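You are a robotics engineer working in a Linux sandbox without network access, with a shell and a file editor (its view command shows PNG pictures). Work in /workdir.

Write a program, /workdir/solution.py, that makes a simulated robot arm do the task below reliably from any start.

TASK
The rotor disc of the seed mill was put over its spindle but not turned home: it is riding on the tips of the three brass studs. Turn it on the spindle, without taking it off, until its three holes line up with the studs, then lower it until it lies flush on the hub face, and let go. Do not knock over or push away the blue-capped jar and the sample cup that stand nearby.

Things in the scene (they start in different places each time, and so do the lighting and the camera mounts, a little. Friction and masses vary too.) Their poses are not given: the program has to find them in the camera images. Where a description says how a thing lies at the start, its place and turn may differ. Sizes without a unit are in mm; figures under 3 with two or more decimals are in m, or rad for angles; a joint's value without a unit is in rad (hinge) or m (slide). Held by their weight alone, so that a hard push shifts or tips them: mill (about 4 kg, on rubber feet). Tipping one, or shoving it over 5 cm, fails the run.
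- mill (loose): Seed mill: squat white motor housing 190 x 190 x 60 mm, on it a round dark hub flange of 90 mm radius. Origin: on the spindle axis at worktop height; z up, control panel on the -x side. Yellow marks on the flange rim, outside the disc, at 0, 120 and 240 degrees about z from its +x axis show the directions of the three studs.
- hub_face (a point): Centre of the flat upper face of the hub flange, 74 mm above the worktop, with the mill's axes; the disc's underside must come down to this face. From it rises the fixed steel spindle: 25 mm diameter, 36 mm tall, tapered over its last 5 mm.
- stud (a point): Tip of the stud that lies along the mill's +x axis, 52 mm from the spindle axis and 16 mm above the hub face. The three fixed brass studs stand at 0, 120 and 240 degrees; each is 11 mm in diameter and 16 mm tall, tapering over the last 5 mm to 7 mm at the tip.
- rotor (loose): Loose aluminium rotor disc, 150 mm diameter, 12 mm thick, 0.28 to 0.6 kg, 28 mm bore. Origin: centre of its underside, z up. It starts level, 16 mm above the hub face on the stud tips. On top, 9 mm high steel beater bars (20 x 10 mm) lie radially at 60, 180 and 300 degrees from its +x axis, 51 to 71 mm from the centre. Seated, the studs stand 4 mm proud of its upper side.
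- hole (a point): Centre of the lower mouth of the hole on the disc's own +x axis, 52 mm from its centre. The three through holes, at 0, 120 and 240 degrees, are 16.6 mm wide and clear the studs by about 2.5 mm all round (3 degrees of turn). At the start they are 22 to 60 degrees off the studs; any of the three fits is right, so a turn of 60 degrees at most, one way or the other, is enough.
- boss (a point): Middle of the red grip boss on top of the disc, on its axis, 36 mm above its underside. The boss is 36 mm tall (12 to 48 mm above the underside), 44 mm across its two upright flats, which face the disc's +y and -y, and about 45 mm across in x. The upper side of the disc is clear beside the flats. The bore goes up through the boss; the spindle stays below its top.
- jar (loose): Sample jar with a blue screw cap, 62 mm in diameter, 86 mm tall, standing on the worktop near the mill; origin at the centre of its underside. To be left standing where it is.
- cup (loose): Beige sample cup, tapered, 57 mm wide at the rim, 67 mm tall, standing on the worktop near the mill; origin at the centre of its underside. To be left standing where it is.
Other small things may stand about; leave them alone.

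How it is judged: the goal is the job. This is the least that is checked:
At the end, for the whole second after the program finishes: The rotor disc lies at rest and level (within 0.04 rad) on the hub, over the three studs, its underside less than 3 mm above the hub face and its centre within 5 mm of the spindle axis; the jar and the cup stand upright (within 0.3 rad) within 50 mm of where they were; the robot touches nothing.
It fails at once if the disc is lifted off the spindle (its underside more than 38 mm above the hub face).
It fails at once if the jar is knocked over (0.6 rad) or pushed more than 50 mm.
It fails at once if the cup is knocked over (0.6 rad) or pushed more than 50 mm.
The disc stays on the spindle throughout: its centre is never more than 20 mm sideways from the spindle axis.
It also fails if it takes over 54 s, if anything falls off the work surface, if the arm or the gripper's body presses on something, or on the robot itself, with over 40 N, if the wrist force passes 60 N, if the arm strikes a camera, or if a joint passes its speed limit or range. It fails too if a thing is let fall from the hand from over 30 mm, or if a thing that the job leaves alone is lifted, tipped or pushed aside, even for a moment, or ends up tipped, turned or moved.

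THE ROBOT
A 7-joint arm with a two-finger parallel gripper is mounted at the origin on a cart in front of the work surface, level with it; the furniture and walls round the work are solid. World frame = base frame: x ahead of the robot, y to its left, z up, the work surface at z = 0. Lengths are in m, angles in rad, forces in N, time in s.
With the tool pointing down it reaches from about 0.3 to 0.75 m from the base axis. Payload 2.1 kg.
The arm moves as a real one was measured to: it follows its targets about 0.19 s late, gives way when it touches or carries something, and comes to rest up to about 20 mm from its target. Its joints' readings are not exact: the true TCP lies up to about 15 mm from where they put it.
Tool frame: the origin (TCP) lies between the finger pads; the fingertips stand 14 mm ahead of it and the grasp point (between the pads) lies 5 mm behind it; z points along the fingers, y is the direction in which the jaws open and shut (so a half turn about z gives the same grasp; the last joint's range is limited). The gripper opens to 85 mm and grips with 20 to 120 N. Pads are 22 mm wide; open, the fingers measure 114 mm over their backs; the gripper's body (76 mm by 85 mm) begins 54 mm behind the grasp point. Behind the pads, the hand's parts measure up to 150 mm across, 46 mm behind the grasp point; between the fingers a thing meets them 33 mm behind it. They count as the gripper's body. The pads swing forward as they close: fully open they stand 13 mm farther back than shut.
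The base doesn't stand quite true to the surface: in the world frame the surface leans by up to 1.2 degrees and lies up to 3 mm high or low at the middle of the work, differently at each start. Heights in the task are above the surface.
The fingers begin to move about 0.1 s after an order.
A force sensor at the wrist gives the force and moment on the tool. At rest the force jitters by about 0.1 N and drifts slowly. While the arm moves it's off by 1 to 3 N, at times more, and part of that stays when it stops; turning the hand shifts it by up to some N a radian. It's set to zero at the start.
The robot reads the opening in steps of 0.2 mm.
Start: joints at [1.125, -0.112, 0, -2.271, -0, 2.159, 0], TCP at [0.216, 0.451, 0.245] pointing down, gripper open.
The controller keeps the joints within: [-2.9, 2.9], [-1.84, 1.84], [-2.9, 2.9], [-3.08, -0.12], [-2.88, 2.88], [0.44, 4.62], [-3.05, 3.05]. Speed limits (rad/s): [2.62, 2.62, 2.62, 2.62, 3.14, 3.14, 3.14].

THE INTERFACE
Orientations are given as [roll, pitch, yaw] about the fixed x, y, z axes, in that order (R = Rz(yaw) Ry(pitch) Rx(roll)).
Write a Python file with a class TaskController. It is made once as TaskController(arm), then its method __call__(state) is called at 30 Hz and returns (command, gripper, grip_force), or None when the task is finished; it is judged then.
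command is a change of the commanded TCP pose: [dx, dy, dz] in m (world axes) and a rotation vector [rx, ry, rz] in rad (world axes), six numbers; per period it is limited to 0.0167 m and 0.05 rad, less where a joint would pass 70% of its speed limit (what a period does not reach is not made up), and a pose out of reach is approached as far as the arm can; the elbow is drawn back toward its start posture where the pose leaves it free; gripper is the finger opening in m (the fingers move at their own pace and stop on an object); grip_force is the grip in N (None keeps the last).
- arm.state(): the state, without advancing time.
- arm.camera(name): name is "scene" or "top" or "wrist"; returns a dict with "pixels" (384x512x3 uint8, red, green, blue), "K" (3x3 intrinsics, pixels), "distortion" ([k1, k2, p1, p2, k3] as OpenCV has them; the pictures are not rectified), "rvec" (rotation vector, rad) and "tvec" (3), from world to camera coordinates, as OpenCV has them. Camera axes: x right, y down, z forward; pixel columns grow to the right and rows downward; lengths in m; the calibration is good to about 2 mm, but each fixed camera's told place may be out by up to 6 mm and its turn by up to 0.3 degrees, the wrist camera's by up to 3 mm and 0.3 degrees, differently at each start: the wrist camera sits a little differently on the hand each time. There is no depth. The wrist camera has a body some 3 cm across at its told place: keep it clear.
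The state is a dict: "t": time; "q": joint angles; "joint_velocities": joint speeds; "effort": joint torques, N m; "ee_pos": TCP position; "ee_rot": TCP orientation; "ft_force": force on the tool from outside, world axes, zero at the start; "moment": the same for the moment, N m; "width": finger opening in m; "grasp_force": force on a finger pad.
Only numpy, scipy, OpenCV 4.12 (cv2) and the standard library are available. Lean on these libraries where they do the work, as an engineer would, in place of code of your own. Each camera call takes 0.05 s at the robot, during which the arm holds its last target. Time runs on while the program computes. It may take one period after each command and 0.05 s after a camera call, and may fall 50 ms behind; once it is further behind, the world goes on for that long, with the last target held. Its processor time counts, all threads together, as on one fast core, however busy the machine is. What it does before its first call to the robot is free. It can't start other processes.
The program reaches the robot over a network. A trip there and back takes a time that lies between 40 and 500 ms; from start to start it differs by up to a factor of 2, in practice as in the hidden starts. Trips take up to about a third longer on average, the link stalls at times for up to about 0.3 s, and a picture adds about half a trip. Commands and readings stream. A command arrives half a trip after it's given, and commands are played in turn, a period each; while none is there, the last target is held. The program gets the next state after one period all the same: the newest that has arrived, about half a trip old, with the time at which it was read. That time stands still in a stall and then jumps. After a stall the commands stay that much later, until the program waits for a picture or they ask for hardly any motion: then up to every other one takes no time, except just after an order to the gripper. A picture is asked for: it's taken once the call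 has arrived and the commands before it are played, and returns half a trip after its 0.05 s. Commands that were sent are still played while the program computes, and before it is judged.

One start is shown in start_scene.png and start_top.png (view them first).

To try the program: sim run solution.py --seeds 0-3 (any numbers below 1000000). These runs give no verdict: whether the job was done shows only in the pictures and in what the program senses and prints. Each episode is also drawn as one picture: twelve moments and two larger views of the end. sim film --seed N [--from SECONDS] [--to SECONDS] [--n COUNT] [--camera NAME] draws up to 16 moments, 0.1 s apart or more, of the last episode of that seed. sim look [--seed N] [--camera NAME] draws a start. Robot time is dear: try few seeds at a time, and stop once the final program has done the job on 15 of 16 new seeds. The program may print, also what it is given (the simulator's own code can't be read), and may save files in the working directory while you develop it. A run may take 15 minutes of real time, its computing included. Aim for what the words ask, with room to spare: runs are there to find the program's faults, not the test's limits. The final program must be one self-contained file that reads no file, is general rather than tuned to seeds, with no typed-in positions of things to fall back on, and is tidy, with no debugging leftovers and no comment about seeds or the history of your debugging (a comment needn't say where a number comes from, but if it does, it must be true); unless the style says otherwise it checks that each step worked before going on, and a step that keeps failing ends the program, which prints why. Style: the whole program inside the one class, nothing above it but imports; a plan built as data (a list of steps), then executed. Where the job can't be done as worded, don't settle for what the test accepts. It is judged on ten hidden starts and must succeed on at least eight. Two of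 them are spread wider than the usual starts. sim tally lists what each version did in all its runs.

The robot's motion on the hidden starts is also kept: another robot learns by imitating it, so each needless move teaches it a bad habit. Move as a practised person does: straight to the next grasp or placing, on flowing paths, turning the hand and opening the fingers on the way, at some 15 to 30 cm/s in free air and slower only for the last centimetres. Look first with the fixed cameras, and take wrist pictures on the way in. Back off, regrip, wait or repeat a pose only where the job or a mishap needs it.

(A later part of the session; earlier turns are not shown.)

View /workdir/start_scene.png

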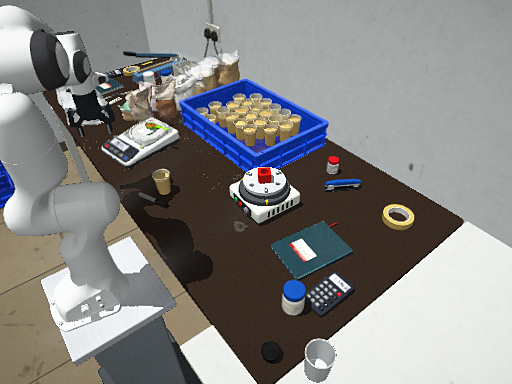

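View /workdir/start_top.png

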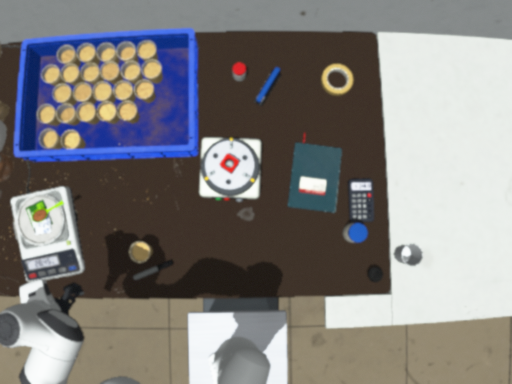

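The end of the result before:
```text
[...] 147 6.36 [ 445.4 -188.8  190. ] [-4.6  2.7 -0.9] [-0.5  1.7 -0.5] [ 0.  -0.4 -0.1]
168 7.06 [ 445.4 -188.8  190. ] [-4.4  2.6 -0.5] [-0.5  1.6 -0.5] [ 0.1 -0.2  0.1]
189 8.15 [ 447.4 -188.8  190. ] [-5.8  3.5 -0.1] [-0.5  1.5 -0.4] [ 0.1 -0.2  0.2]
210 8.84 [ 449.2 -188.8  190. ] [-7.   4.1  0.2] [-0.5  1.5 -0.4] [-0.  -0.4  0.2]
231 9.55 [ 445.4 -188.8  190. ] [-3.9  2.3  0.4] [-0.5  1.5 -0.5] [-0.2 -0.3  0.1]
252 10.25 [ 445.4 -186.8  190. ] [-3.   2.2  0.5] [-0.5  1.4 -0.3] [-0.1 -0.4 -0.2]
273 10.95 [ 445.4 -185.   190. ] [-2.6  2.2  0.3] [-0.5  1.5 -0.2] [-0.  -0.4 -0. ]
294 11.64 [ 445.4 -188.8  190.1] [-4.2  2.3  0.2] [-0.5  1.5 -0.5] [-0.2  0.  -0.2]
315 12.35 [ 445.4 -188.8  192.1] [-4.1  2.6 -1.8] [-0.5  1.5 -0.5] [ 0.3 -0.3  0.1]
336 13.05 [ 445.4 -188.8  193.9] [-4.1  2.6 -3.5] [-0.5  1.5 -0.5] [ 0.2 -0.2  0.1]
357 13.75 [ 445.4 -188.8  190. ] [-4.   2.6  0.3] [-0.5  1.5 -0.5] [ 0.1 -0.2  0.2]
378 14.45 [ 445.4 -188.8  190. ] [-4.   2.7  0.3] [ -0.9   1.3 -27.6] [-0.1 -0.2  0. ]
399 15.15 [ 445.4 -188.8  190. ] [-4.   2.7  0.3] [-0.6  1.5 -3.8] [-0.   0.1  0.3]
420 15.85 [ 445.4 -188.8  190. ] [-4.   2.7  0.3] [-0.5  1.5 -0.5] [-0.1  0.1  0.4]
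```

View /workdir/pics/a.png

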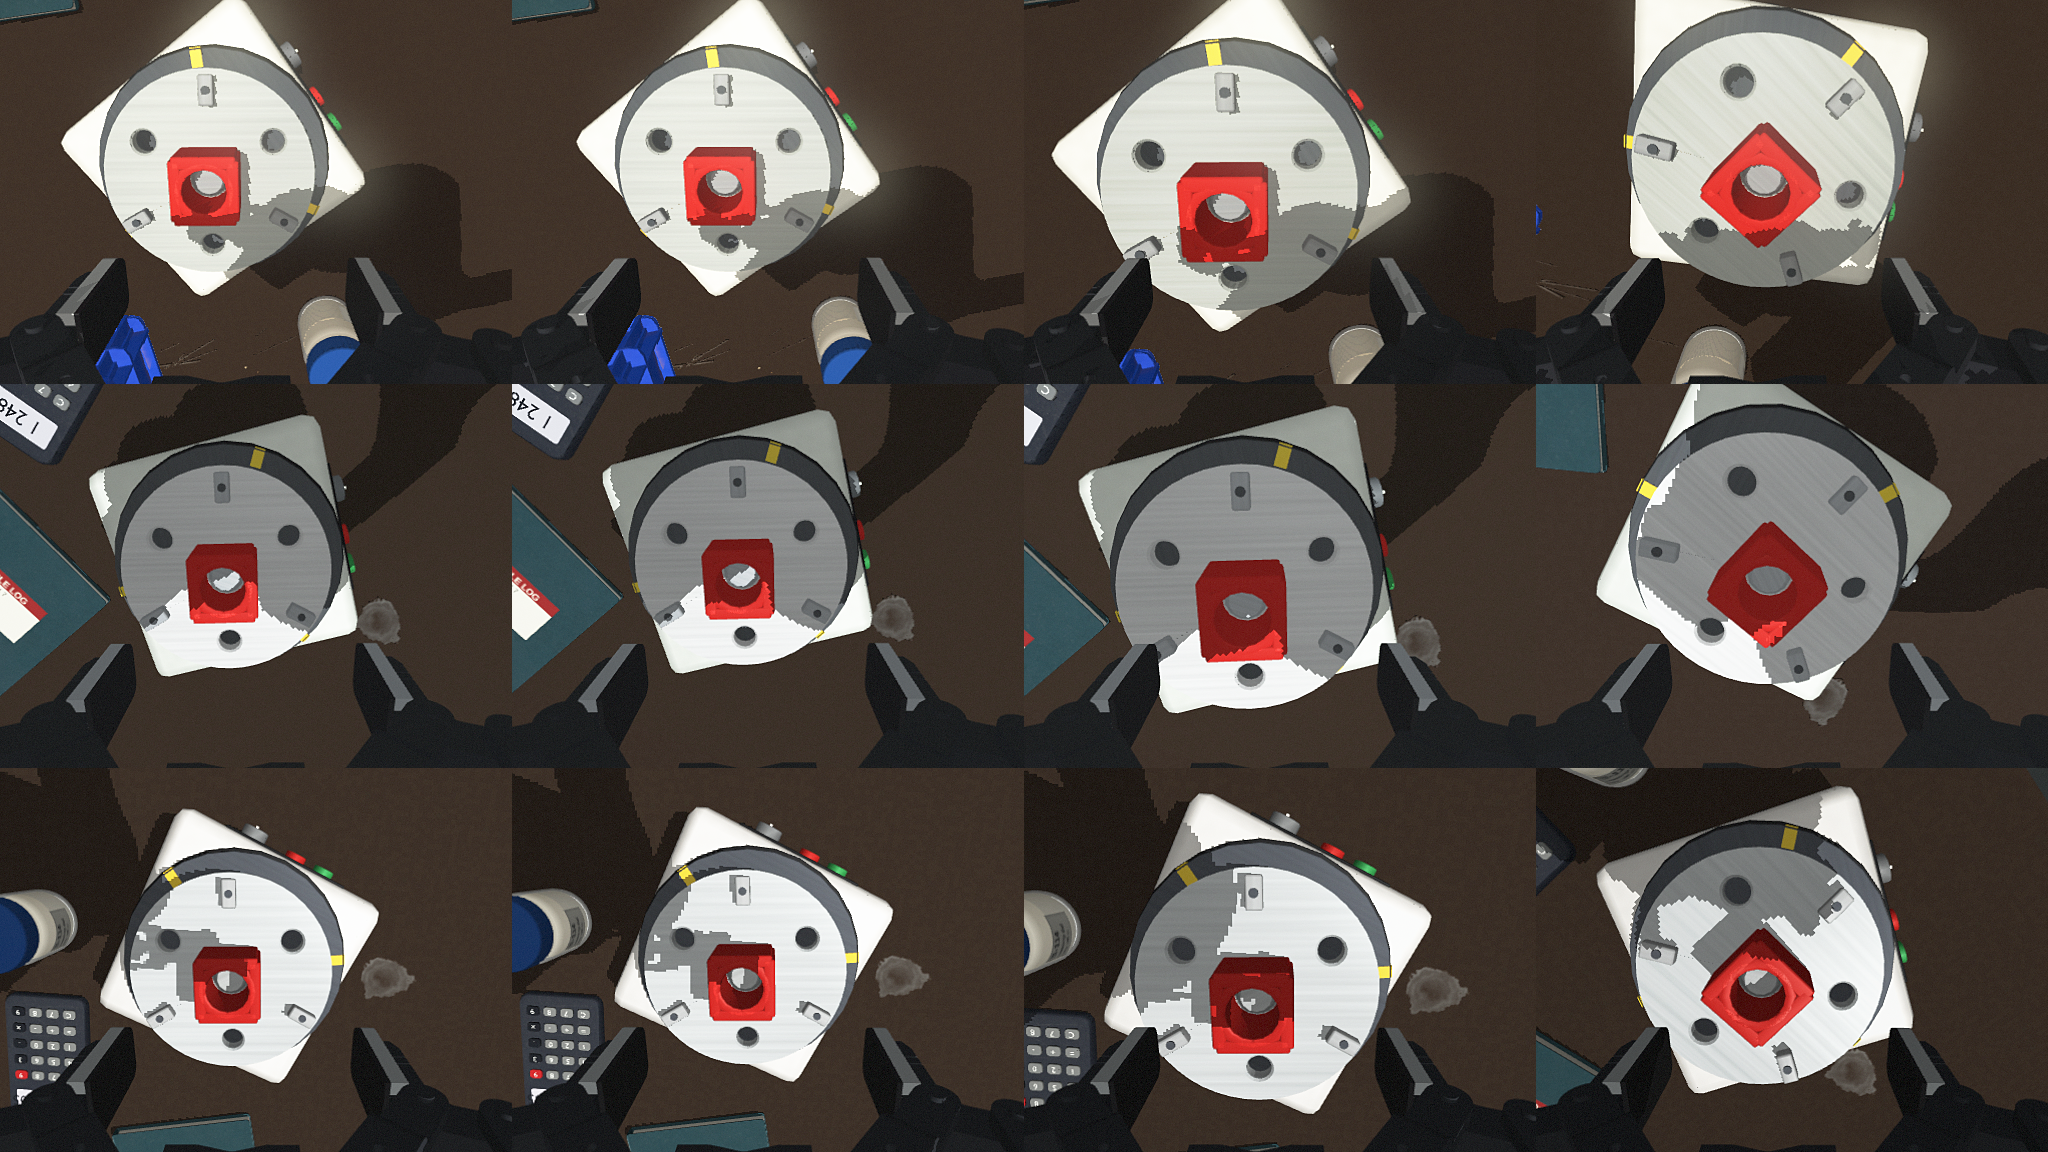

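```bash
cd /workdir; python3 -c "
import pickle,glob,numpy as np,cv2
fs=sorted(glob.glob('data/p1*'))
a=[pickle.load(open(f,'rb'))['wrist'][i][1]['pixels'][30:330,80:380,::-1] for f,i in ((fs[0],3),(fs[1],0))]
cv2.imwrite('pics/a.png',cv2.resize(np.hstack(a),None,fx=3.3,fy=3.3,interpolation=cv2.INTER_NEAREST))
"
```

View /workdir/pics/a.png

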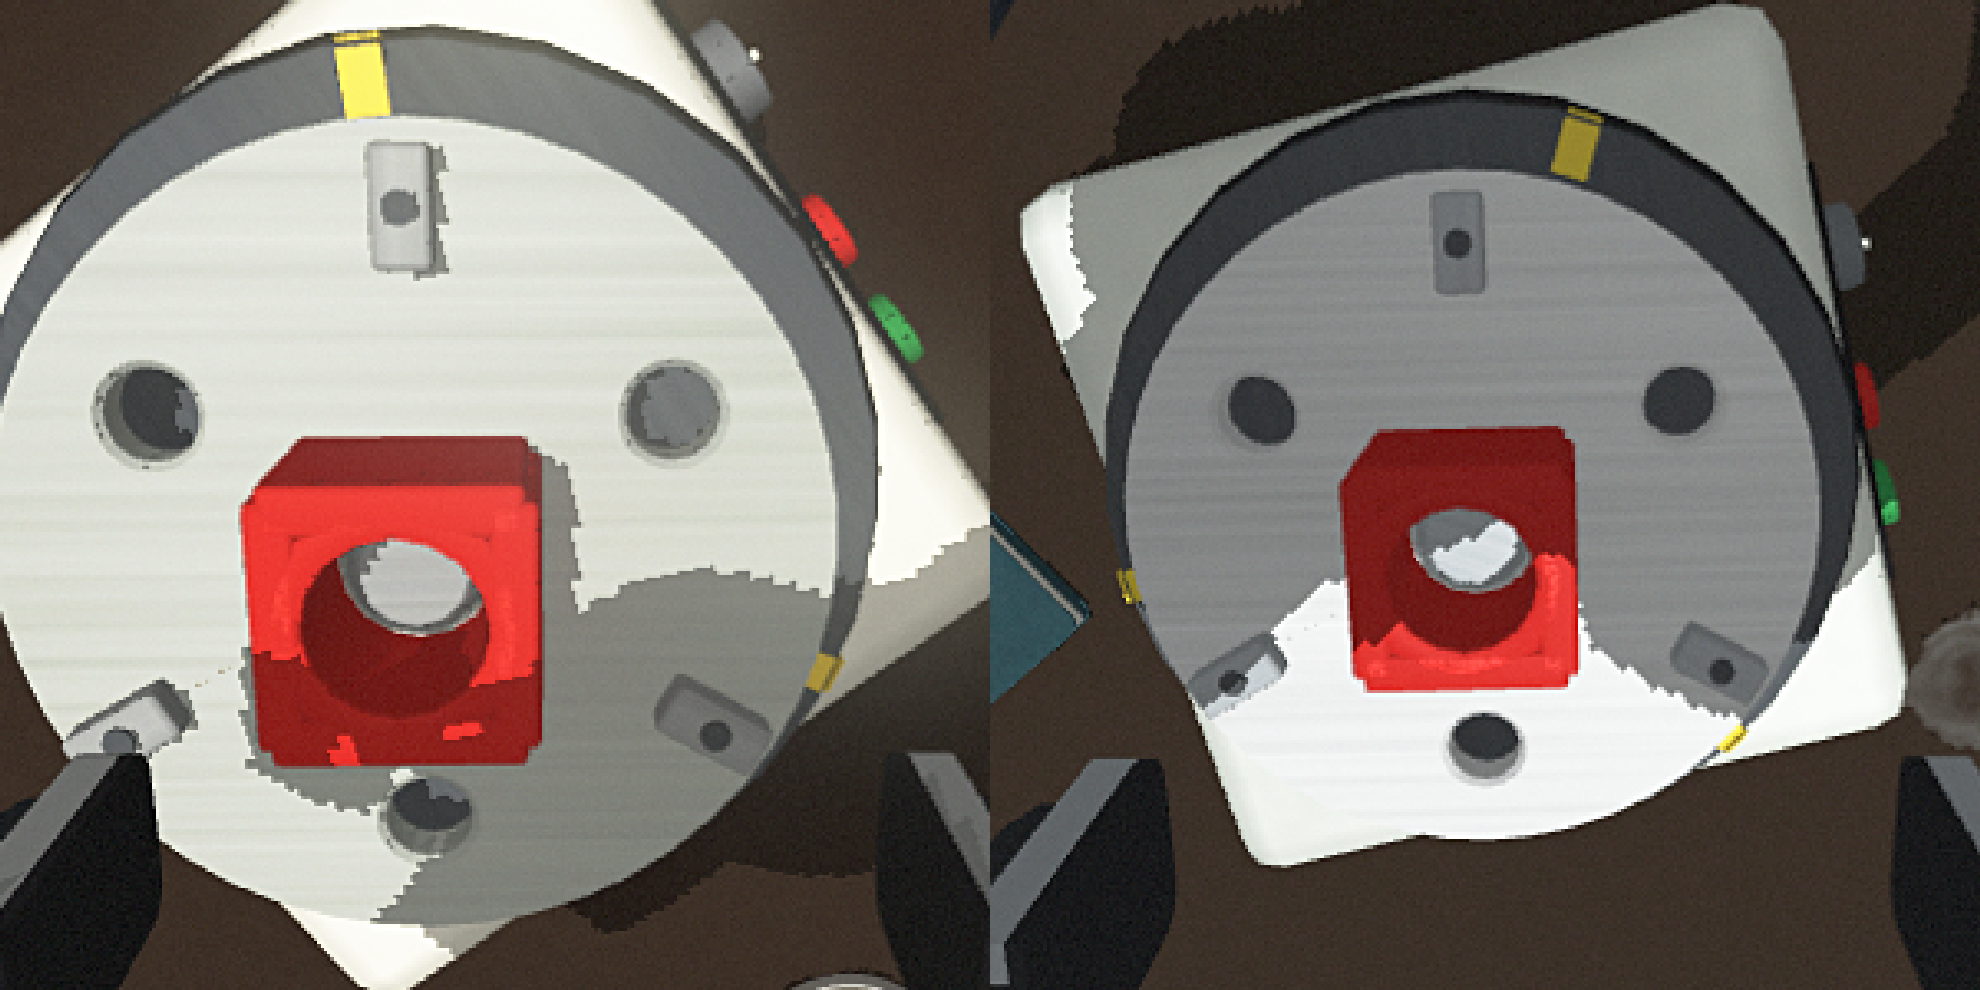

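```bash
cd /workdir; cat > dev/vis.py <<'E'
import cv2
import numpy as np
from scipy.optimize import least_squares
from scipy.spatial.transform import Rotation


class V:
    HUB_Z = 0.074
    STUD_H = 0.016
    DISC_R, DISC_T = 0.075, 0.012
    HOLE_CIRCLE, MARK_CIRCLE = 0.052, 0.084
    BOSS_HALF = (0.0225, 0.022)
    BOSS_TOP = 0.048
    THIRD = 2 * np.pi / 3

    @staticmethod
    def _wrap(angle, period):
        return (angle + period / 2) % period - period / 2

    @staticmethod
    def _project(cam, points):
        return cv2.projectPoints(np.asarray(points, float).reshape(-1, 3), cam["rvec"], cam["tvec"],
                                 cam["K"], cam["distortion"])[0].reshape(-1, 2)

    @staticmethod
    def _rays(cam, pixels):
        flat = cv2.undistortPoints(np.asarray(pixels, float).reshape(-1, 1, 2), cam["K"], cam["distortion"])
        rot = cv2.Rodrigues(cam["rvec"])[0]
        return -rot.T @ cam["tvec"], np.c_[flat.reshape(-1, 2), np.ones(len(flat))] @ rot

    def _on_plane(self, cam, pixels, point, normal=(0, 0, 1)):
        eye, rays = self._rays(cam, pixels)
        return eye + rays * (np.dot(point - eye, normal) / (rays @ normal))[:, None]

    @staticmethod
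    def _sample(image, pixels):
        grid = pixels.astype(np.float32).reshape(-1, pixels.shape[-2], 2)
        return cv2.remap(image, grid, None, cv2.INTER_LINEAR, borderMode=cv2.BORDER_REPLICATE)

    @staticmethod
    def _channels(cam):
        r, g, b = cv2.split(cam["pixels"].astype(np.float32))
        return {"grey": (r + g + b) / 3,
                "red": (r - np.maximum(g, b)) / (r + 30),
                "yellow": (np.minimum(r, g) - b) / (np.maximum(r, g) + 30)}

    @staticmethod
    def _circle(radius, height, angles):
        return np.c_[radius * np.cos(angles), radius * np.sin(angles), np.full(len(angles), height)]

    @staticmethod
    def _frame(pose):
        return (Rotation.from_rotvec([pose[4], pose[5], 0]) * Rotation.from_rotvec([0, 0, pose[3]])).as_matrix()

    def _red_blobs(self, cam, maps, min_area):
        _, _, stats, centres = cv2.connectedComponentsWithStats((maps["red"] > 0.42).astype(np.uint8))
        return [centre for centre, area in zip(centres[1:], stats[1:, 4]) if area >= min_area]

    def _find_from_above(self, cam):
        maps = self._channels(cam)
        under = self.HUB_Z + self.STUD_H
        angles = np.radians(np.arange(360))

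        def ring(name, centre, radius, height, folds):
            pixels = self._project(cam, self._circle(radius, height, angles) + [*centre[:2], 0])
            return self._sample(maps[name], pixels).reshape(folds, -1).mean(axis=0)

        def contrast(centre):
            holes = ring("grey", centre, self.HOLE_CIRCLE, under + self.DISC_T, 3)
            marks = ring("yellow", centre, self.MARK_CIRCLE, self.HUB_Z, 3)
            return min(1 - holes.min() / (np.median(holes) + 1), marks.max() - np.median(marks))

        centres = [self._on_plane(cam, blob, np.array([0, 0, under + self.BOSS_TOP - 0.004]))[0]
                   for blob in self._red_blobs(cam, maps, 30)]
        centre = max(centres, key=contrast, default=None)
        print('  contrast',[round(float(contrast(c)),2) for c in centres])
        if centre is None or contrast(centre) < 0.12:
            return None

        def phase(profile):
            weight = np.clip(profile - (profile.max() + np.median(profile)) / 2, 0, None)
            return np.angle(np.sum(weight * np.exp(3j * angles[:120]))) / 3

        hole = phase(-sum(ring("grey", centre, self.HOLE_CIRCLE + d, under + self.DISC_T / 2, 3) for d in (-0.003, 0, 0.003)))
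        stud = phase(sum(ring("yellow", centre, self.MARK_CIRCLE + d, self.HUB_Z, 3) for d in (-0.003, 0, 0.003)))
        corners = ring("red", centre, 0.026, under + self.BOSS_TOP - 0.004, 1)
        square = np.angle(-np.sum(corners * np.exp(4j * angles))) / 4
        yaw = min(hole + self.THIRD * np.arange(3), key=lambda a: abs(self._wrap(a - square, np.pi / 2)))
        print('  sq',np.degrees(self._wrap(yaw-square,np.pi/2)))
        return np.array([*centre[:2], under, yaw, 0, 0]), stud

    def _boss_outline(self, cam, pose):
        hx, hy = self.BOSS_HALF
        corners = np.array([[x, y, z] for x in (-hx, hx) for y in (-hy, hy) for z in (self.DISC_T, self.BOSS_TOP)])
        pixels = self._project(cam, corners @ self._frame(pose).T + pose[:3])
        hull = corners[cv2.convexHull(pixels.astype(np.float32), returnPoints=False).ravel()]
        points, tangents = [], []
        for a, b in zip(hull, np.roll(hull, -1, axis=0)):
            if a[2] == b[2]:
                points += list(np.linspace(a, b, 21)[3:-3])
                tangents += [b - a] * 15
        return np.array(points), np.array(tangents)

    def _edge_pixels(self, cam, image, pose, points, tangents, reach, min_step):
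        frame = self._frame(pose)
        pixels = self._project(cam, points @ frame.T + pose[:3])
        along = self._project(cam, (points + 1e-3 * tangents) @ frame.T + pose[:3]) - pixels
        normals = along[:, ::-1] * [1, -1] / np.linalg.norm(along, axis=1, keepdims=True)
        normals *= np.sign(np.sum(normals * (pixels - pixels.mean(axis=0)), axis=1))[:, None]
        offsets = np.arange(-reach - 1, reach + 1.01, 0.25)
        profile = self._sample(image, pixels[:, None] + normals[:, None] * offsets[:, None])
        drop = profile[:, :-8] - profile[:, 8:]
        peak = drop.max(axis=1)
        near = np.abs(offsets[4:-4] - offsets[4:-4][drop.argmax(axis=1), None]) < 1.3
        weight = np.clip(drop - peak[:, None] / 2, 0, None) * near + 1e-9
        shift = weight @ offsets[4:-4] / weight.sum(axis=1)
        keep = (peak > min_step) & np.all((pixels > 2) & (pixels < np.array(image.shape[::-1]) - 3), axis=1)
        return points[keep], (pixels + normals * shift[:, None])[keep], normals[keep]

    def _fit_disc(self, cam, guess):
        maps = self._channels(cam)
        middle = guess[:3] + [0, 0, 0.033]
        blobs = [self._on_plane(cam, blob, middle)[0] for blob in self._red_blobs(cam, maps, 1500)]
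        if not blobs:
            return None
        pose = guess.copy()
        pose[:2] = min(blobs, key=lambda p: np.linalg.norm(p - middle))[:2]
        angles = np.radians(np.arange(0, 360, 3))
        rim = self._circle(self.DISC_R, self.DISC_T, angles), self._circle(1, 0, angles + np.pi / 2)
        log_grey = np.log(maps["grey"] + 20)
        for boss_reach, rim_reach, lean in ((14, 0, 0.001), (5, 0, 0.001), (3, 6, 0.005), (2, 3, 0.02), (2, 2, 0.02)):
            edges = [self._edge_pixels(cam, maps["red"], pose, *self._boss_outline(cam, pose), boss_reach, 0.2)]
            if rim_reach:
                edges.append(self._edge_pixels(cam, log_grey, pose, *rim, rim_reach, 0.2))
            points, pixels, normals = (np.concatenate(part) for part in zip(*edges))
            if len(points) < 20:
                return None

            def misfit(p):
                gap = self._project(cam, points @ self._frame(p).T + p[:3]) - pixels
                return np.r_[np.sum(gap * normals, axis=1), 0.3 * (p[4:] - guess[4:]) / lean]

            fit = least_squares(misfit, pose, loss="soft_l1", f_scale=0.4, x_scale=[1, 1, 1, 20, 20, 20], max_nfev=12)
            pose = fit.x
        n=len(edges[0][0]);self.dbg=(n,len(points)-n,np.sum(np.abs(fit.fun)<1),'boss %.2f %.2f rim %.2f %.2f'%(fit.fun[:n].mean(),fit.fun[:n].std(),np.median(fit.fun[n:-2]),fit.fun[n:-2].std()),[round(float(x),2) for x in fit.fun[:n].reshape(-1,15).mean(1)] if n%15==0 else '')
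        return pose

    def _stud_direction(self, cam, pose, height, guess):
        rows, cols = np.nonzero(self._channels(cam)["yellow"] > 0.33)
        if not len(rows): return None
        frame = self._frame(pose)
        hub = pose[:3] - height * frame[:, 2]
        local = (self._on_plane(cam, np.c_[cols, rows], hub, frame[:, 2]) - hub) @ frame
        off = self._wrap(np.arctan2(local[:, 1], local[:, 0]) + pose[3] - guess, self.THIRD)
        keep = (np.abs(np.hypot(local[:, 0], local[:, 1]) - 0.082) < 0.007) & (np.abs(off) < 0.16)
        return guess + off[keep].mean() if keep.sum() >= 30 else None
E
cat > dev/an2.py <<'E'
import sys,pickle,glob,time;sys.path.insert(0,'dev');from vis import *
np.set_printoptions(precision=2,suppress=True,linewidth=200)
v=V()
for f in sorted(glob.glob('data/p1*')):
    d=pickle.load(open(f,'rb'));p,stud=v._find_from_above(d['top'])
    print('top',p[:3]*1e3,np.degrees([p[3],stud,v._wrap(stud-p[3],v.THIRD)]))
    for w in d['wrist']:
        t=time.process_time();q=v._fit_disc(w[1],p);s=v._stud_direction(w[1],q,.016,stud+q[3]-p[3]);t=time.process_time()-t
        print(q[:3]*1e3,np.degrees(q[3:]),'%.2f'%np.degrees(v._wrap(s-q[3],v.THIRD)),v.dbg,'%.3f'%t)
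E
OMP_NUM_THREADS=1 python3 dev/an2.py
```

```text
  contrast [0.01, 0.53]
  sq 0.785480534965218
top [531.95 -26.33  90.  ] [ 78.86  25.74 -53.11]
[549.86 -37.    95.59] [79.27  0.09 -1.  ] -52.99 (60, 107, np.int64(165), 'boss 0.21 0.15 rim -0.04 0.43', [0.09, 0.19, 0.25, 0.32]) 0.134
[549.88 -37.05  95.69] [79.31 -0.01 -0.97] -53.07 (60, 106, np.int64(164), 'boss 0.30 0.19 rim -0.05 0.39', [0.09, 0.21, 0.4, 0.52]) 0.128
[549.15 -36.56  95.35] [79.32 -0.13 -0.9 ] -52.97 (60, 105, np.int64(164), 'boss 0.30 0.15 rim -0.04 0.42', [0.16, 0.22, 0.45, 0.39]) 0.116
[548.97 -36.49  95.26] [79.39 -0.08 -0.89] -53.03 (60, 106, np.int64(160), 'boss 0.30 0.17 rim -0.05 0.49', [0.14, 0.2, 0.46, 0.41]) 0.123
[547.51 -35.97  95.22] [79.44 -0.08  0.03] -53.15 (60, 95, np.int64(154), 'boss 0.29 0.20 rim -0.05 0.30', [0.15, 0.13, 0.57, 0.31]) 0.156
  contrast [0.01, 0.5]
  sq 0.2766846541061589
top [ 526.4  -199.15   90.  ] [ 48.79 -28.15  43.06]
[ 534.05 -202.96   97.6 ] [49.72 -0.08 -1.9 ] 43.14 (60, 105, np.int64(163), 'boss 0.39 0.19 rim -0.05 0.40', [0.16, 0.48, 0.43, 0.47]) 0.168
[ 534.02 -203.07   97.64] [49.77 -0.09 -1.88] 43.10 (60, 106, np.int64(162), 'boss 0.40 0.19 rim -0.06 0.44', [0.15, 0.49, 0.45, 0.49]) 0.183
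[ 533.5  -202.2    97.31] [49.79 -0.09 -1.69] 43.10 (60, 102, np.int64(160), 'boss 0.45 0.21 rim -0.09 0.34', [0.2, 0.56, 0.63, 0.42]) 0.161
[ 533.32 -202.07   97.19] [49.81 -0.11 -1.65] 43.10 (60, 101, np.int64(161), 'boss 0.48 0.21 rim -0.10 0.30', [0.21, 0.59, 0.67, 0.45]) 0.163
[ 531.51 -202.76   97.24] [49.77  0.46 -1.14] 43.10 (60, 107, np.int64(168), 'boss 0.40 0.24 rim -0.08 0.32', [0.22, 0.26, 0.7, 0.43]) 0.164
  contrast [0.08, 0.55]
  sq -0.44676929978486235
top [ 445.11 -189.37   90.  ] [  3.58 -23.45 -27.03]
[ 453.55 -195.09   91.86] [ 3.91  0.01 -1.85] -26.90 (60, 105, np.int64(165), 'boss 0.42 0.21 rim -0.09 0.27', [0.16, 0.42, 0.71, 0.37]) 0.152
[ 453.42 -195.14   91.85] [ 3.87  0.01 -1.85] -26.89 (60, 105, np.int64(163), 'boss 0.39 0.17 rim -0.08 0.34', [0.16, 0.46, 0.53, 0.39]) 0.158
[ 452.95 -194.47   91.41] [ 4.06  0.15 -1.87] -26.95 (60, 101, np.int64(158), 'boss 0.50 0.23 rim -0.07 0.39', [0.19, 0.71, 0.69, 0.42]) 0.149
[ 452.84 -194.36   91.54] [ 4.03  0.14 -1.81] -26.91 (60, 103, np.int64(159), 'boss 0.50 0.22 rim -0.10 0.45', [0.42, 0.23, 0.68, 0.69]) 0.153
[ 450.81 -193.22   91.65] [ 4.04  0.55 -1.58] -26.95 (60, 108, np.int64(164), 'boss 0.42 0.24 rim -0.07 0.43', [0.23, 0.19, 0.74, 0.51]) 0.151
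```

```bash
cd /workdir; cat > solution.py <<'E'
import cv2
import numpy as np
from scipy.optimize import least_squares
from scipy.spatial.transform import Rotation


class TaskController:
    """Turns the seed mill's rotor disc home on its spindle and seats it on the hub.

    The top camera finds the mill; one wrist picture on the way in gives the disc and
    the studs in the arm's own frame. While the hand holds the disc it yields to the
    wrist force, so that the spindle guides it. A disc pose is the pair (centre of its
    underside, rotation). Units are m, rad, N and s.
    """

    # The parts
    HUB_HEIGHT = 0.074
    STUD_HEIGHT = 0.016
    DISC_RADIUS = 0.075
    DISC_THICKNESS = 0.012
    HOLE_CIRCLE = 0.052
    MARK_CIRCLE = 0.083
    BOSS_HALF_X, BOSS_HALF_Y = 0.0225, 0.022
    BOSS_TOP = 0.048
    STUD_PITCH = 2 * np.pi / 3

    # The hand; heights are those of the TCP above the disc's underside
    PERIOD = 1 / 30
    VIEW_HEIGHT = 0.135
    GRIP_HEIGHT = 0.035
    CLEAR_HEIGHT = 0.115
    OPEN = 0.085
    GRIP_FORCE = 45.0
    HAND_DOWN = Rotation.from_rotvec([np.pi, 0, 0])

    # Feedback
    TRIM_GAIN = 1.4        # 1/s, takes out the arm's steady error
    YIELD_GAIN = 0.0006    # m/s for each N beyond the slack
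    YIELD_SLACK = 2.5
    SEAT_FORCE = 5.0
    ABORT_FORCE = 28.0

    MAX_TRIES = 3
    LAST_RETRY_TIME = 40.0

    class StepFailed(Exception):
        """A step did not reach its aim; the message says why."""

    def __init__(self, arm):
        self.arm = arm
        self.state = None
        self.target_pos = self.target_rot = None
        self.opening = self.OPEN
        self.rest_force = np.zeros(3)
        self.disc_pos = self.disc_rot = None
        self.turn = None          # angle about the disc's axis that brings its holes over the studs
        self.hub_z = None
        self.grip_z = None

        # Each step: (action, steps that mend a failure before the action is tried again).
        look_again = [self._withdraw, self._sight]
        regrip = [self._release, *look_again, self._descend, self._grip]
        self.plan = [
            (self._survey, []),
            (self._approach, []),
            (self._sight, [self._centre_view]),
            (self._descend, look_again),
            (self._grip, regrip[:-1]),
            (self._turn, regrip),
            (self._lower, [*regrip, self._turn]),
            (self._release, []),
            (self._withdraw, []),
            (self._inspect, [self._sight, self._descend, self._grip, self._turn, self._lower,
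                             self._release, self._withdraw]),
        ]
        self.commands = self._execute()

    def __call__(self, state):
        self.state = state
        if self.target_pos is None:
            self.target_pos, self.target_rot = self._hand()
        command = next(self.commands, None)
        return None if command is None else (command, self.opening, self.GRIP_FORCE)

    def _execute(self):
        for action, mend in self.plan:
            steps = [action]
            for attempt in range(1, self.MAX_TRIES + 1):
                try:
                    for step in steps:
                        yield from step()
                    break
                except self.StepFailed as reason:
                    print(f"{step.__name__[1:]} failed: {reason}")
                if attempt == self.MAX_TRIES or self.state["t"] > self.LAST_RETRY_TIME:
                    print(f"Giving up at step '{action.__name__[1:]}'.")
                    yield from self._leave()
                    return
                steps = [*mend, action]
        print("The disc is seated on the hub.")

    # ------------------------------------------------------------------ steps

    def _survey(self):
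        """Find the disc and the studs with the top camera."""
        found = self._find_from_above(self.arm.camera("top"))
        if found is None:
            yield from self._hold(0.2)
            raise self.StepFailed("the top camera shows no mill with a disc on it")
        self.disc_pos, disc_yaw, self.turn = found
        # Of the two equal grasps take the one that keeps the last joint near mid-range.
        bearing = np.arctan2(self.disc_pos[1], self.disc_pos[0]) - self.turn / 2
        self.disc_rot = Rotation.from_rotvec([0, 0, bearing + self._wrap(disc_yaw - bearing, np.pi)])

    def _approach(self):
        """Travel to above the boss, turning the hand on the way."""
        yield from self._travel(*self._hand_over_disc(self.VIEW_HEIGHT), speed=0.28)
        self._require(np.linalg.norm(self._hand()[0] - self.target_pos) < 0.2, "the arm does not follow")

    def _centre_view(self):
        """Find the mill anew and stand a little higher over it."""
        yield from self._travel(self.target_pos + [0, 0, 0.02], self.target_rot, speed=0.15)
        yield from self._hold(0.3)

    def _sight(self):
        """Measure the disc and the studs with the wrist camera."""
        cam = self.arm.camera("wrist")
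        maps = self._colour_maps(cam)
        pose = self._fit_disc(cam, maps, self.disc_pos, self.disc_rot)
        self._require(pose is not None, "the wrist camera does not show the disc clearly")
        self.disc_pos, self.disc_rot = pose
        if self.hub_z is None:
            self.hub_z = self.disc_pos[2] - self.STUD_HEIGHT
        turn = self._turn_to_marks(cam, maps)
        if turn is not None:
            self.turn = turn
        yield self._aim(self.target_pos, self.target_rot)

    def _descend(self):
        """Come down astride the boss, trimming the arm's error against the path."""
        goal_pos, goal_rot = self._hand_over_disc(self.GRIP_HEIGHT)
        start_pos, start_rot = self.target_pos, self.target_rot
        top = self._hand()[0][2]
        swing = (goal_rot * start_rot.inv()).as_rotvec()
        trim = np.array([0, 0, start_pos[2] - top, 0, 0, 0])
        self.rest_force = self.state["ft_force"]

        def path(share):
            across = self._ease(share / 0.75)
            pos = start_pos + across * (goal_pos - start_pos)
            pos[2] = top + share * (goal_pos[2] - top)
            return pos, Rotation.from_rotvec(across * swing) * start_rot

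        count = round(1.25 / self.PERIOD)
        for tick in range(1, count + round(3.0 / self.PERIOD)):
            self._require(np.linalg.norm(self._force()) < 12, "the hand touched something on the way down")
            pos, rot = self._hand()
            share = np.clip((top - pos[2]) / (top - goal_pos[2]), 0, 1)
            want_pos, want_rot = path(share)
            error = np.r_[want_pos - pos, (want_rot * rot.inv()).as_rotvec()]
            miss = goal_pos - pos
            if tick > count and np.hypot(*miss[:2]) < 0.003 and -0.005 < miss[2] < 0.003:
                return
            if tick > count + 0.5 / self.PERIOD:
                error[2] = miss[2]
            if share > 0.05:
                trim += self.TRIM_GAIN * self.PERIOD * error
            pos, rot = path(self._ease(tick / count))
            yield self._aim(pos + trim[:3], Rotation.from_rotvec(trim[3:]) * rot)
        self._require(np.linalg.norm(miss) < 0.007, f"the hand stays {1000 * np.linalg.norm(miss):.0f} mm off the boss")

    def _grip(self):
        """Close on the flats of the boss."""
        self.opening = 0.0
        held = 0
        for _ in range(round(2.5 / self.PERIOD)):
            yield self._aim(self.target_pos + self._give_way(), self.target_rot)
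            held = held + 1 if self.state["grasp_force"] > self.GRIP_FORCE / 2 else 0
            if held >= 3 and abs(self.state["width"] - 2 * self.BOSS_HALF_Y) < 0.003:
                self.grip_z = self._hand()[0][2]
                return
        raise self.StepFailed(f"the fingers stand at {1000 * self.state['width']:.1f} mm, not on the flats")

    def _turn(self):
        """Turn the disc about the spindle until its holes are over the studs."""
        axis = self.disc_rot.apply([0, 0, 1])
        goal = Rotation.from_rotvec(self.turn * axis) * self.disc_rot * self.HAND_DOWN

        def remaining():
            return (goal * self._hand()[1].inv()).as_rotvec() @ axis

        angle, done = remaining(), 0.0
        count = round((0.6 + 0.9 * abs(angle)) / self.PERIOD)
        for tick in range(1, count + round(2.5 / self.PERIOD)):
            self._require(np.linalg.norm(self._force()) < self.ABORT_FORCE, "the disc binds on the spindle")
            if tick > count and abs(remaining()) < 0.045:
                return
            if tick > count + 0.6 / self.PERIOD:
                angle += self.TRIM_GAIN * self.PERIOD * remaining()
            step = angle * self._ease(tick / count) - done
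            done += step
            yield self._aim(self.target_pos + self._give_way(), Rotation.from_rotvec(step * axis) * self.target_rot)
        raise self.StepFailed(f"the disc stops {np.degrees(abs(remaining())):.0f} degrees short")

    def _lower(self):
        """Lower the disc along the spindle until the hub carries it."""
        axis = self.disc_rot.apply([0, 0, 1])
        gap = self.disc_pos[2] - self.hub_z
        sent, pressed = 0.0, 0
        for tick in range(1, round(4.0 / self.PERIOD)):
            push = self._force() @ axis
            pressed = pressed + 1 if push > self.SEAT_FORCE else 0
            left = gap - (self.grip_z - self._hand()[0][2])
            if pressed >= 2 and left < 0.004:
                return
            if push > 3 * self.SEAT_FORCE:
                break
            speed = min(0.005 * tick, np.interp(gap - sent, [0, 0.006], [0.008, 0.028]))
            sent += speed * self.PERIOD
            give = self._give_way()
            yield self._aim(self.target_pos + give - axis * (give @ axis + speed * self.PERIOD), self.target_rot)
        raise self.StepFailed(f"the disc stops {1000 * left:.0f} mm above the hub")

    def _release(self):
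        """Open the fingers, easing off whatever load is on the hand."""
        self.opening = self.OPEN
        for _ in range(round(2.0 / self.PERIOD)):
            if self.state["width"] > 2 * self.BOSS_HALF_Y + 0.008:
                return
            yield self._aim(self.target_pos + self._give_way(), self.target_rot)
        raise self.StepFailed("the fingers do not open")

    def _withdraw(self):
        """Rise clear of the boss, and note how far the hand has turned the disc."""
        rise = self.disc_pos[2] + self.CLEAR_HEIGHT - self._hand()[0][2]
        if self.grip_z is not None:
            turned = (self._hand()[1] * (self.disc_rot * self.HAND_DOWN).inv()).as_rotvec()[2]
            self.disc_rot = self.disc_rot * Rotation.from_rotvec([0, 0, turned])
            self.turn -= turned
            self.grip_z = None
        yield from self._travel(self.target_pos + [0, 0, max(rise, 0)], self.target_rot, speed=0.2)
        for _ in range(round(1.5 / self.PERIOD)):
            if self._hand()[0][2] > self.disc_pos[2] + self.CLEAR_HEIGHT - 0.035:
                return
            yield self._aim(self.target_pos, self.target_rot)
        raise self.StepFailed("the hand does not come clear of the boss")

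    def _inspect(self):
        """Check in a wrist picture that the disc lies on the hub."""
        yield from self._sight()
        gap = self.disc_pos[2] - self.hub_z
        self._require(gap < 0.004, f"the disc lies {1000 * gap:.0f} mm above the hub")

    def _leave(self):
        """After giving up, let go and stand clear."""
        try:
            if self.hub_z is not None:
                yield from self._release()
                yield from self._withdraw()
        except self.StepFailed as reason:
            print(f"Could not stand clear: {reason}")

    # ----------------------------------------------------------------- motion

    def _require(self, condition, reason):
        if not condition:
            raise self.StepFailed(reason)

    @staticmethod
    def _wrap(angle, period):
        return (angle + period / 2) % period - period / 2

    @staticmethod
    def _ease(share):
        return (1 - np.cos(np.pi * np.clip(share, 0, 1))) / 2

    def _hand(self):
        return np.array(self.state["ee_pos"]), Rotation.from_euler("xyz", self.state["ee_rot"])

    def _hand_over_disc(self, height):
        return self.disc_pos + self.disc_rot.apply([0, 0, height]), self.disc_rot * self.HAND_DOWN

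    def _force(self):
        return np.asarray(self.state["ft_force"]) - self.rest_force

    def _give_way(self):
        """One period's shift along the force on the hand."""
        force = self._force()
        return self.YIELD_GAIN * self.PERIOD * (force - np.clip(force, -self.YIELD_SLACK, self.YIELD_SLACK))

    def _aim(self, pos, rot):
        """The command that moves the target to this pose."""
        command = np.r_[pos - self.target_pos, (rot * self.target_rot.inv()).as_rotvec()]
        self.target_pos, self.target_rot = pos, rot
        return command

    def _hold(self, seconds):
        for _ in range(round(seconds / self.PERIOD)):
            yield np.zeros(6)

    def _travel(self, pos, rot, speed, turn_rate=1.1, ramp=0.45):
        """Straight move at a steady speed with smooth ramps at both ends."""
        start_pos, start_rot = self.target_pos, self.target_rot
        swing = (rot * start_rot.inv()).as_rotvec()
        duration = ramp + max(np.linalg.norm(pos - start_pos) / speed, np.linalg.norm(swing) / turn_rate, ramp)
        times = np.arange(self.PERIOD / 2, duration, self.PERIOD)
        shares = np.cumsum(self._ease(np.minimum(times, duration - times) / ramp))
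        for share in shares / shares[-1]:
            yield self._aim(start_pos + share * (pos - start_pos), Rotation.from_rotvec(share * swing) * start_rot)

    # ----------------------------------------------------------------- vision

    @staticmethod
    def _project(cam, points):
        """Pixels of world points, and their derivatives by those points."""
        pixels, slopes = cv2.projectPoints(points, cam["rvec"], cam["tvec"], cam["K"], cam["distortion"])
        return pixels.reshape(-1, 2), slopes[:, 3:6].reshape(-1, 2, 3) @ cv2.Rodrigues(cam["rvec"])[0]

    @staticmethod
    def _on_plane(cam, pixels, point, normal=(0, 0, 1)):
        """Where the rays through the pixels meet a plane."""
        flat = cv2.undistortPoints(np.asarray(pixels, float).reshape(-1, 1, 2), cam["K"], cam["distortion"])
        rot = cv2.Rodrigues(cam["rvec"])[0]
        eye, rays = -rot.T @ cam["tvec"], np.c_[flat.reshape(-1, 2), np.ones(len(flat))] @ rot
        return eye + rays * (np.dot(point - eye, normal) / (rays @ normal))[:, None]

    @staticmethod
    def _sample(image, pixels):
        grid = pixels.astype(np.float32).reshape(-1, pixels.shape[-2], 2)
        return cv2.remap(image, grid, None, cv2.INTER_LINEAR, borderMode=cv2.BORDER_REPLICATE)

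    @staticmethod
    def _colour_maps(cam):
        """Brightness, redness and yellowness, in forms that shadows change little."""
        r, g, b = cv2.split(cam["pixels"].astype(np.float32))
        return {"light": np.log((r + g + b) / 3 + 20),
                "red": (r - np.maximum(g, b)) / (r + 30),
                "yellow": (np.minimum(r, g) - b) / (np.maximum(r, g) + 30)}

    @staticmethod
    def _circle(radius, height, angles):
        return np.c_[radius * np.cos(angles), radius * np.sin(angles), np.full(len(angles), height)]

    def _red_things(self, cam, maps, height, min_pixels):
        """World positions of the red blobs, taken to lie at the given height."""
        _, _, stats, centres = cv2.connectedComponentsWithStats((maps["red"] > 0.42).astype(np.uint8))
        return [self._on_plane(cam, centre, np.array([0, 0, height]))[0]
                for centre, area in zip(centres[1:], stats[1:, cv2.CC_STAT_AREA]) if area >= min_pixels]

    def _find_from_above(self, cam):
        """The disc's place, its yaw and the turn it needs, or None.

        The boss is the red thing that has three holes and three yellow marks round it.
        """
        maps = self._colour_maps(cam)
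        underside = self.HUB_HEIGHT + self.STUD_HEIGHT
        boss_z = underside + self.BOSS_TOP - 0.004
        angles = np.radians(np.arange(360))

        def ring(colour, centre, radius, height):
            points = [self._circle(radius + offset, height, angles) for offset in (-0.002, 0, 0.002)]
            pixels, _ = self._project(cam, np.concatenate(points) + [centre[0], centre[1], 0])
            return self._sample(maps[colour], pixels).reshape(3, -1).mean(axis=0)

        def threefold_peak(profile):
            profile = profile.reshape(3, -1).mean(axis=0)
            rise = profile - np.median(profile)
            weight = np.clip(rise - rise.max() / 2, 0, None)
            return np.angle(weight @ np.exp(3j * angles[:120])) / 3, rise.max()

        best, found = 0.1, None
        for centre in self._red_things(cam, maps, boss_z, 30):
            hole, darkness = threefold_peak(-ring("light", centre, self.HOLE_CIRCLE, underside + self.DISC_THICKNESS / 2))
            stud, yellowness = threefold_peak(ring("yellow", centre, self.MARK_CIRCLE, self.HUB_HEIGHT))
            if min(darkness, yellowness) > best:
                best = min(darkness, yellowness)
                # The disc's x axis runs through the one hole that faces a side of the boss.
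                side = np.angle(-ring("red", centre, 0.026, boss_z) @ np.exp(4j * angles)) / 4
                yaw = min(hole + self.STUD_PITCH * np.arange(3), key=lambda a: abs(self._wrap(a - side, np.pi / 2)))
                found = np.array([centre[0], centre[1], underside]), yaw, self._wrap(stud - hole, self.STUD_PITCH)
        return found

    def _boss_outline(self, cam, pos, rot):
        """Points and tangents, in the disc's frame, on the level edges of the boss's silhouette."""
        corners = np.array([[x * self.BOSS_HALF_X, y * self.BOSS_HALF_Y, z] for x in (-1, 1) for y in (-1, 1)
                            for z in (self.DISC_THICKNESS, self.BOSS_TOP)])
        pixels, _ = self._project(cam, pos + rot.apply(corners))
        hull = corners[cv2.convexHull(pixels.astype(np.float32), returnPoints=False).ravel()]
        edges = [(a, b) for a, b in zip(hull, np.roll(hull, -1, axis=0)) if a[2] == b[2]]
        return (np.concatenate([np.linspace(a, b, 21)[3:-3] for a, b in edges]),
                np.repeat([b - a for a, b in edges], 15, axis=0))

    def _match_outline(self, cam, image, pos, rot, outline, reach):
        """Search across an outline for the place where the image falls off outward.

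        Returns the shifts found (pixels) and their derivatives by the disc's position and rotation.
        """
        arms, tangents = (rot.apply(part) for part in outline)
        pixels, slopes = self._project(cam, pos + arms)
        along = np.einsum("nij,nj->ni", slopes, tangents)
        normals = along[:, ::-1] * [1, -1] / np.linalg.norm(along, axis=1, keepdims=True)
        normals *= np.sign(np.sum(normals * (pixels - pixels.mean(axis=0)), axis=1))[:, None]

        offsets = np.arange(-reach - 1, reach + 1.1, 0.25)
        profile = self._sample(image, pixels[:, None] + normals[:, None] * offsets[:, None])
        fall, offsets = profile[:, :-8] - profile[:, 8:], offsets[4:-4]
        peak = fall.max(axis=1)
        near_peak = np.abs(offsets - offsets[fall.argmax(axis=1), None]) < 1.3
        weight = np.clip(fall - peak[:, None] / 2, 0, None) * near_peak + 1e-9
        shifts = weight @ offsets / weight.sum(axis=1)

        by_position = np.einsum("ni,nij->nj", normals, slopes)
        seen = (peak > 0.2) & np.all((pixels > 2) & (pixels < np.array(image.shape[::-1]) - 3), axis=1)
        return shifts[seen], np.c_[by_position, np.cross(arms, by_position)][seen]

    def _fit_disc(self, cam, maps, pos, rot):
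        """The disc's pose from the outlines of its boss and rim, or None if they do not fit."""
        middle = pos + [0, 0, 0.033]
        blobs = self._red_things(cam, maps, middle[2], 1500)
        if not blobs:
            return None
        pos = pos + min(blobs, key=lambda blob: np.linalg.norm(blob - middle)) - middle
        angles = np.radians(np.arange(0, 360, 3))
        rim = self._circle(self.DISC_RADIUS, self.DISC_THICKNESS, angles), self._circle(1, 0, angles + np.pi / 2)

        # Unknowns: shift, rotation, and how far the red edge appears inside the boss's true edge.
        for boss_reach, rim_reach in ((14, 0), (6, 0), (3, 7), (2, 3), (2, 2)):
            shifts, slopes = self._match_outline(cam, maps["red"], pos, rot, self._boss_outline(cam, pos, rot), boss_reach)
            boss_count = len(shifts)
            if boss_count < 30:
                return None
            slopes = np.c_[slopes, np.ones(boss_count)]
            if rim_reach:
                rim_shifts, rim_slopes = self._match_outline(cam, maps["light"], pos, rot, rim, rim_reach)
                shifts = np.r_[shifts, rim_shifts]
                slopes = np.r_[slopes, np.c_[rim_slopes, np.zeros(len(rim_shifts))]]
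            spread = np.array([0.1, 0.1, 0.1, 0.03, 0.03, 1, 1] if rim_reach else [0.1, 0.1, 0.1, 1e-4, 1e-4, 1, 0.01])
            matrix, wanted = np.r_[slopes * spread, 0.3 * np.eye(7)], np.r_[shifts, np.zeros(7)]
            start = np.linalg.lstsq(matrix, wanted, rcond=None)[0]
            fit = least_squares(lambda x: matrix @ x - wanted, start, jac=lambda x: matrix.copy(),
                                loss="soft_l1", f_scale=0.3, max_nfev=8)
            change = fit.x * spread
            pos, rot = pos + change[:3], Rotation.from_rotvec(change[3:6]) * rot

        good = np.abs(fit.fun[:len(shifts)]) < 1
        level = rot.apply([0, 0, 1])[2] > np.cos(0.12)
        return (pos, rot) if level and good[:boss_count].sum() >= 35 and good[boss_count:].sum() >= 50 else None

    def _turn_to_marks(self, cam, maps):
        """The turn that brings the holes to the yellow marks, or None if no mark is in view."""
        rows, cols = np.nonzero(maps["yellow"] > 0.33)
        if not len(rows):
            return None
        axis = self.disc_rot.apply([0, 0, 1])
        hub = self.disc_pos - (self.disc_pos[2] - self.hub_z) * axis
        x, y, _ = self.disc_rot.inv().apply(self._on_plane(cam, np.c_[cols, rows], hub, axis) - hub).T
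        # The fitted frame may be the disc's own or a half turn from it.
        off = self._wrap(np.arctan2(y, x) - self.turn, self.STUD_PITCH / 2)
        on_mark = (np.abs(np.hypot(x, y) - self.MARK_CIRCLE) < 0.007) & (np.abs(off) < 0.3)
        return self.turn + off[on_mark].mean() if on_mark.sum() >= 60 else None
E
cat > dev/wrap.py <<'E'

import pickle as _pk, time as _tm
_Base = TaskController
class _Arm:
    def __init__(s, arm, d): s.a=arm; s.d=d
    def state(s): return s.a.state()
    def camera(s, n):
        c=s.a.camera(n); s.d['pics'].append((n,len(s.d['log']),c)); return c
class TaskController(_Base):
    def __init__(s, arm):
        s.d={'pics':[],'log':[]}; s.cur=''
        for n in ('survey','approach','sight','descend','grip','turn','lower','release','withdraw','inspect'):
            s._mk(n)
        super().__init__(_Arm(arm,s.d))
    def _mk(s,n):
        f=getattr(s,'_'+n)
        def g():
            s.cur=n; t=s.state['t']; i=len(s.d['log'])
            yield from f()
            F=np.array([l[1]['ft_force'] for l in s.d['log'][i:]]+[s.state['ft_force']])-s.rest_force
            with np.printoptions(precision=1,suppress=True):
                x=''
                if n in('survey','sight'): x='disc %s rpy %s turn %.2f gap %.1f'%(s.disc_pos*1e3,s.disc_rot.as_euler('xyz',degrees=True),np.degrees(s.turn),1e3*(s.disc_pos[2]-(s.hub_z or 0)))
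                elif n in('descend','grip','turn','lower'):
                    p,r=s._hand_over_disc(s.GRIP_HEIGHT);hp,hr=s._hand()
                    x='err %s rot %s Fmax %.1f F %s w %.1f'%(r.inv().apply(hp-p)*[1e3,1e3,-1e3],np.degrees((hr*r.inv()).as_rotvec()),np.linalg.norm(F,axis=1).max(),F[-1],s.state['width']*1e3)
                if x: print('%-8s %.2f-%.2f'%(n,t,s.state['t']),x)
        g.__name__='_'+n; setattr(s,'_'+n,g)
    def __call__(s,st):
        r=super().__call__(st)
        s.d['log'].append((s.cur,st,s.target_pos.copy(),s.target_rot.as_rotvec()))
        if r is None:
            f='/workdir/data/r_%d.pkl'%(_tm.time()*1000); _pk.dump(s.d,open(f,'wb')); print(f)
        return r
E
cat > dev/an3.py <<'E'
import sys,pickle,glob,time;sys.path.insert(0,'.');from solution import *
np.set_printoptions(precision=2,suppress=True,linewidth=200)
v=TaskController(None)
for f in sorted(glob.glob('data/p1*')):
    d=pickle.load(open(f,'rb'));p,yaw,turn=v._find_from_above(d['top'])
    print('top',p*1e3,np.degrees([yaw,turn]))
    for w in d['wrist']:
        t=time.process_time();m=v._colour_maps(w[1]);v.disc_pos,v.disc_rot=v._fit_disc(w[1],m,p,Rotation.from_rotvec([0,0,yaw]));v.turn=turn;v.hub_z=v.disc_pos[2]-.016
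        s=v._turn_to_marks(w[1],m);t=time.process_time()-t
        print(v.disc_pos*1e3,v.disc_rot.apply([0,0,57.3])[:2],'%.2f %.2f %.3f'%(v.disc_rot.as_euler('xyz',degrees=True)[2],np.degrees(s),t))
E
OMP_NUM_THREADS=1 python3 dev/an3.py
```

```text
top [531.95 -26.33  90.  ] [ 78.94 -53.18]
[549.81 -37.06  95.76] [-0.83  0.07] 79.31 -53.02 0.042
[549.82 -37.14  95.91] [-0.69  0.26] 79.31 -53.06 0.052
[549.1  -36.61  95.54] [-0.71  0.28] 79.31 -52.94 0.038
[548.93 -36.54  95.44] [-0.69  0.24] 79.43 -53.04 0.036
[547.51 -36.    95.38] [-0.1   0.22] 79.44 -53.15 0.032
top [ 526.4  -199.15   90.  ] [48.89 42.91]
[ 533.97 -203.     97.84] [-1.73  0.26] 49.75 43.09 0.039
[ 533.93 -203.1    97.89] [-1.7   0.28] 49.79 43.08 0.039
[ 533.45 -202.23   97.55] [-1.57  0.27] 49.84 43.04 0.036
[ 533.26 -202.09   97.44] [-1.53  0.28] 49.85 43.05 0.037
[ 531.49 -202.82   97.42] [-1.21 -0.19] 49.77 43.10 0.035
top [ 445.11 -189.37   90.  ] [  3.56 -27.03]
[ 453.44 -195.07   92.23] [-1.52  0.05] 3.95 -27.02 0.037
[ 453.3  -195.12   92.17] [-1.56  0.05] 3.90 -26.97 0.035
[ 452.86 -194.46   91.7 ] [-1.59 -0.04] 4.12 -27.07 0.035
[ 452.75 -194.35   91.85] [-1.55 -0.03] 4.11 -27.04 0.038
[ 450.72 -193.25   91.9 ] [-1.32 -0.3 ] 4.00 -26.93 0.039
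```

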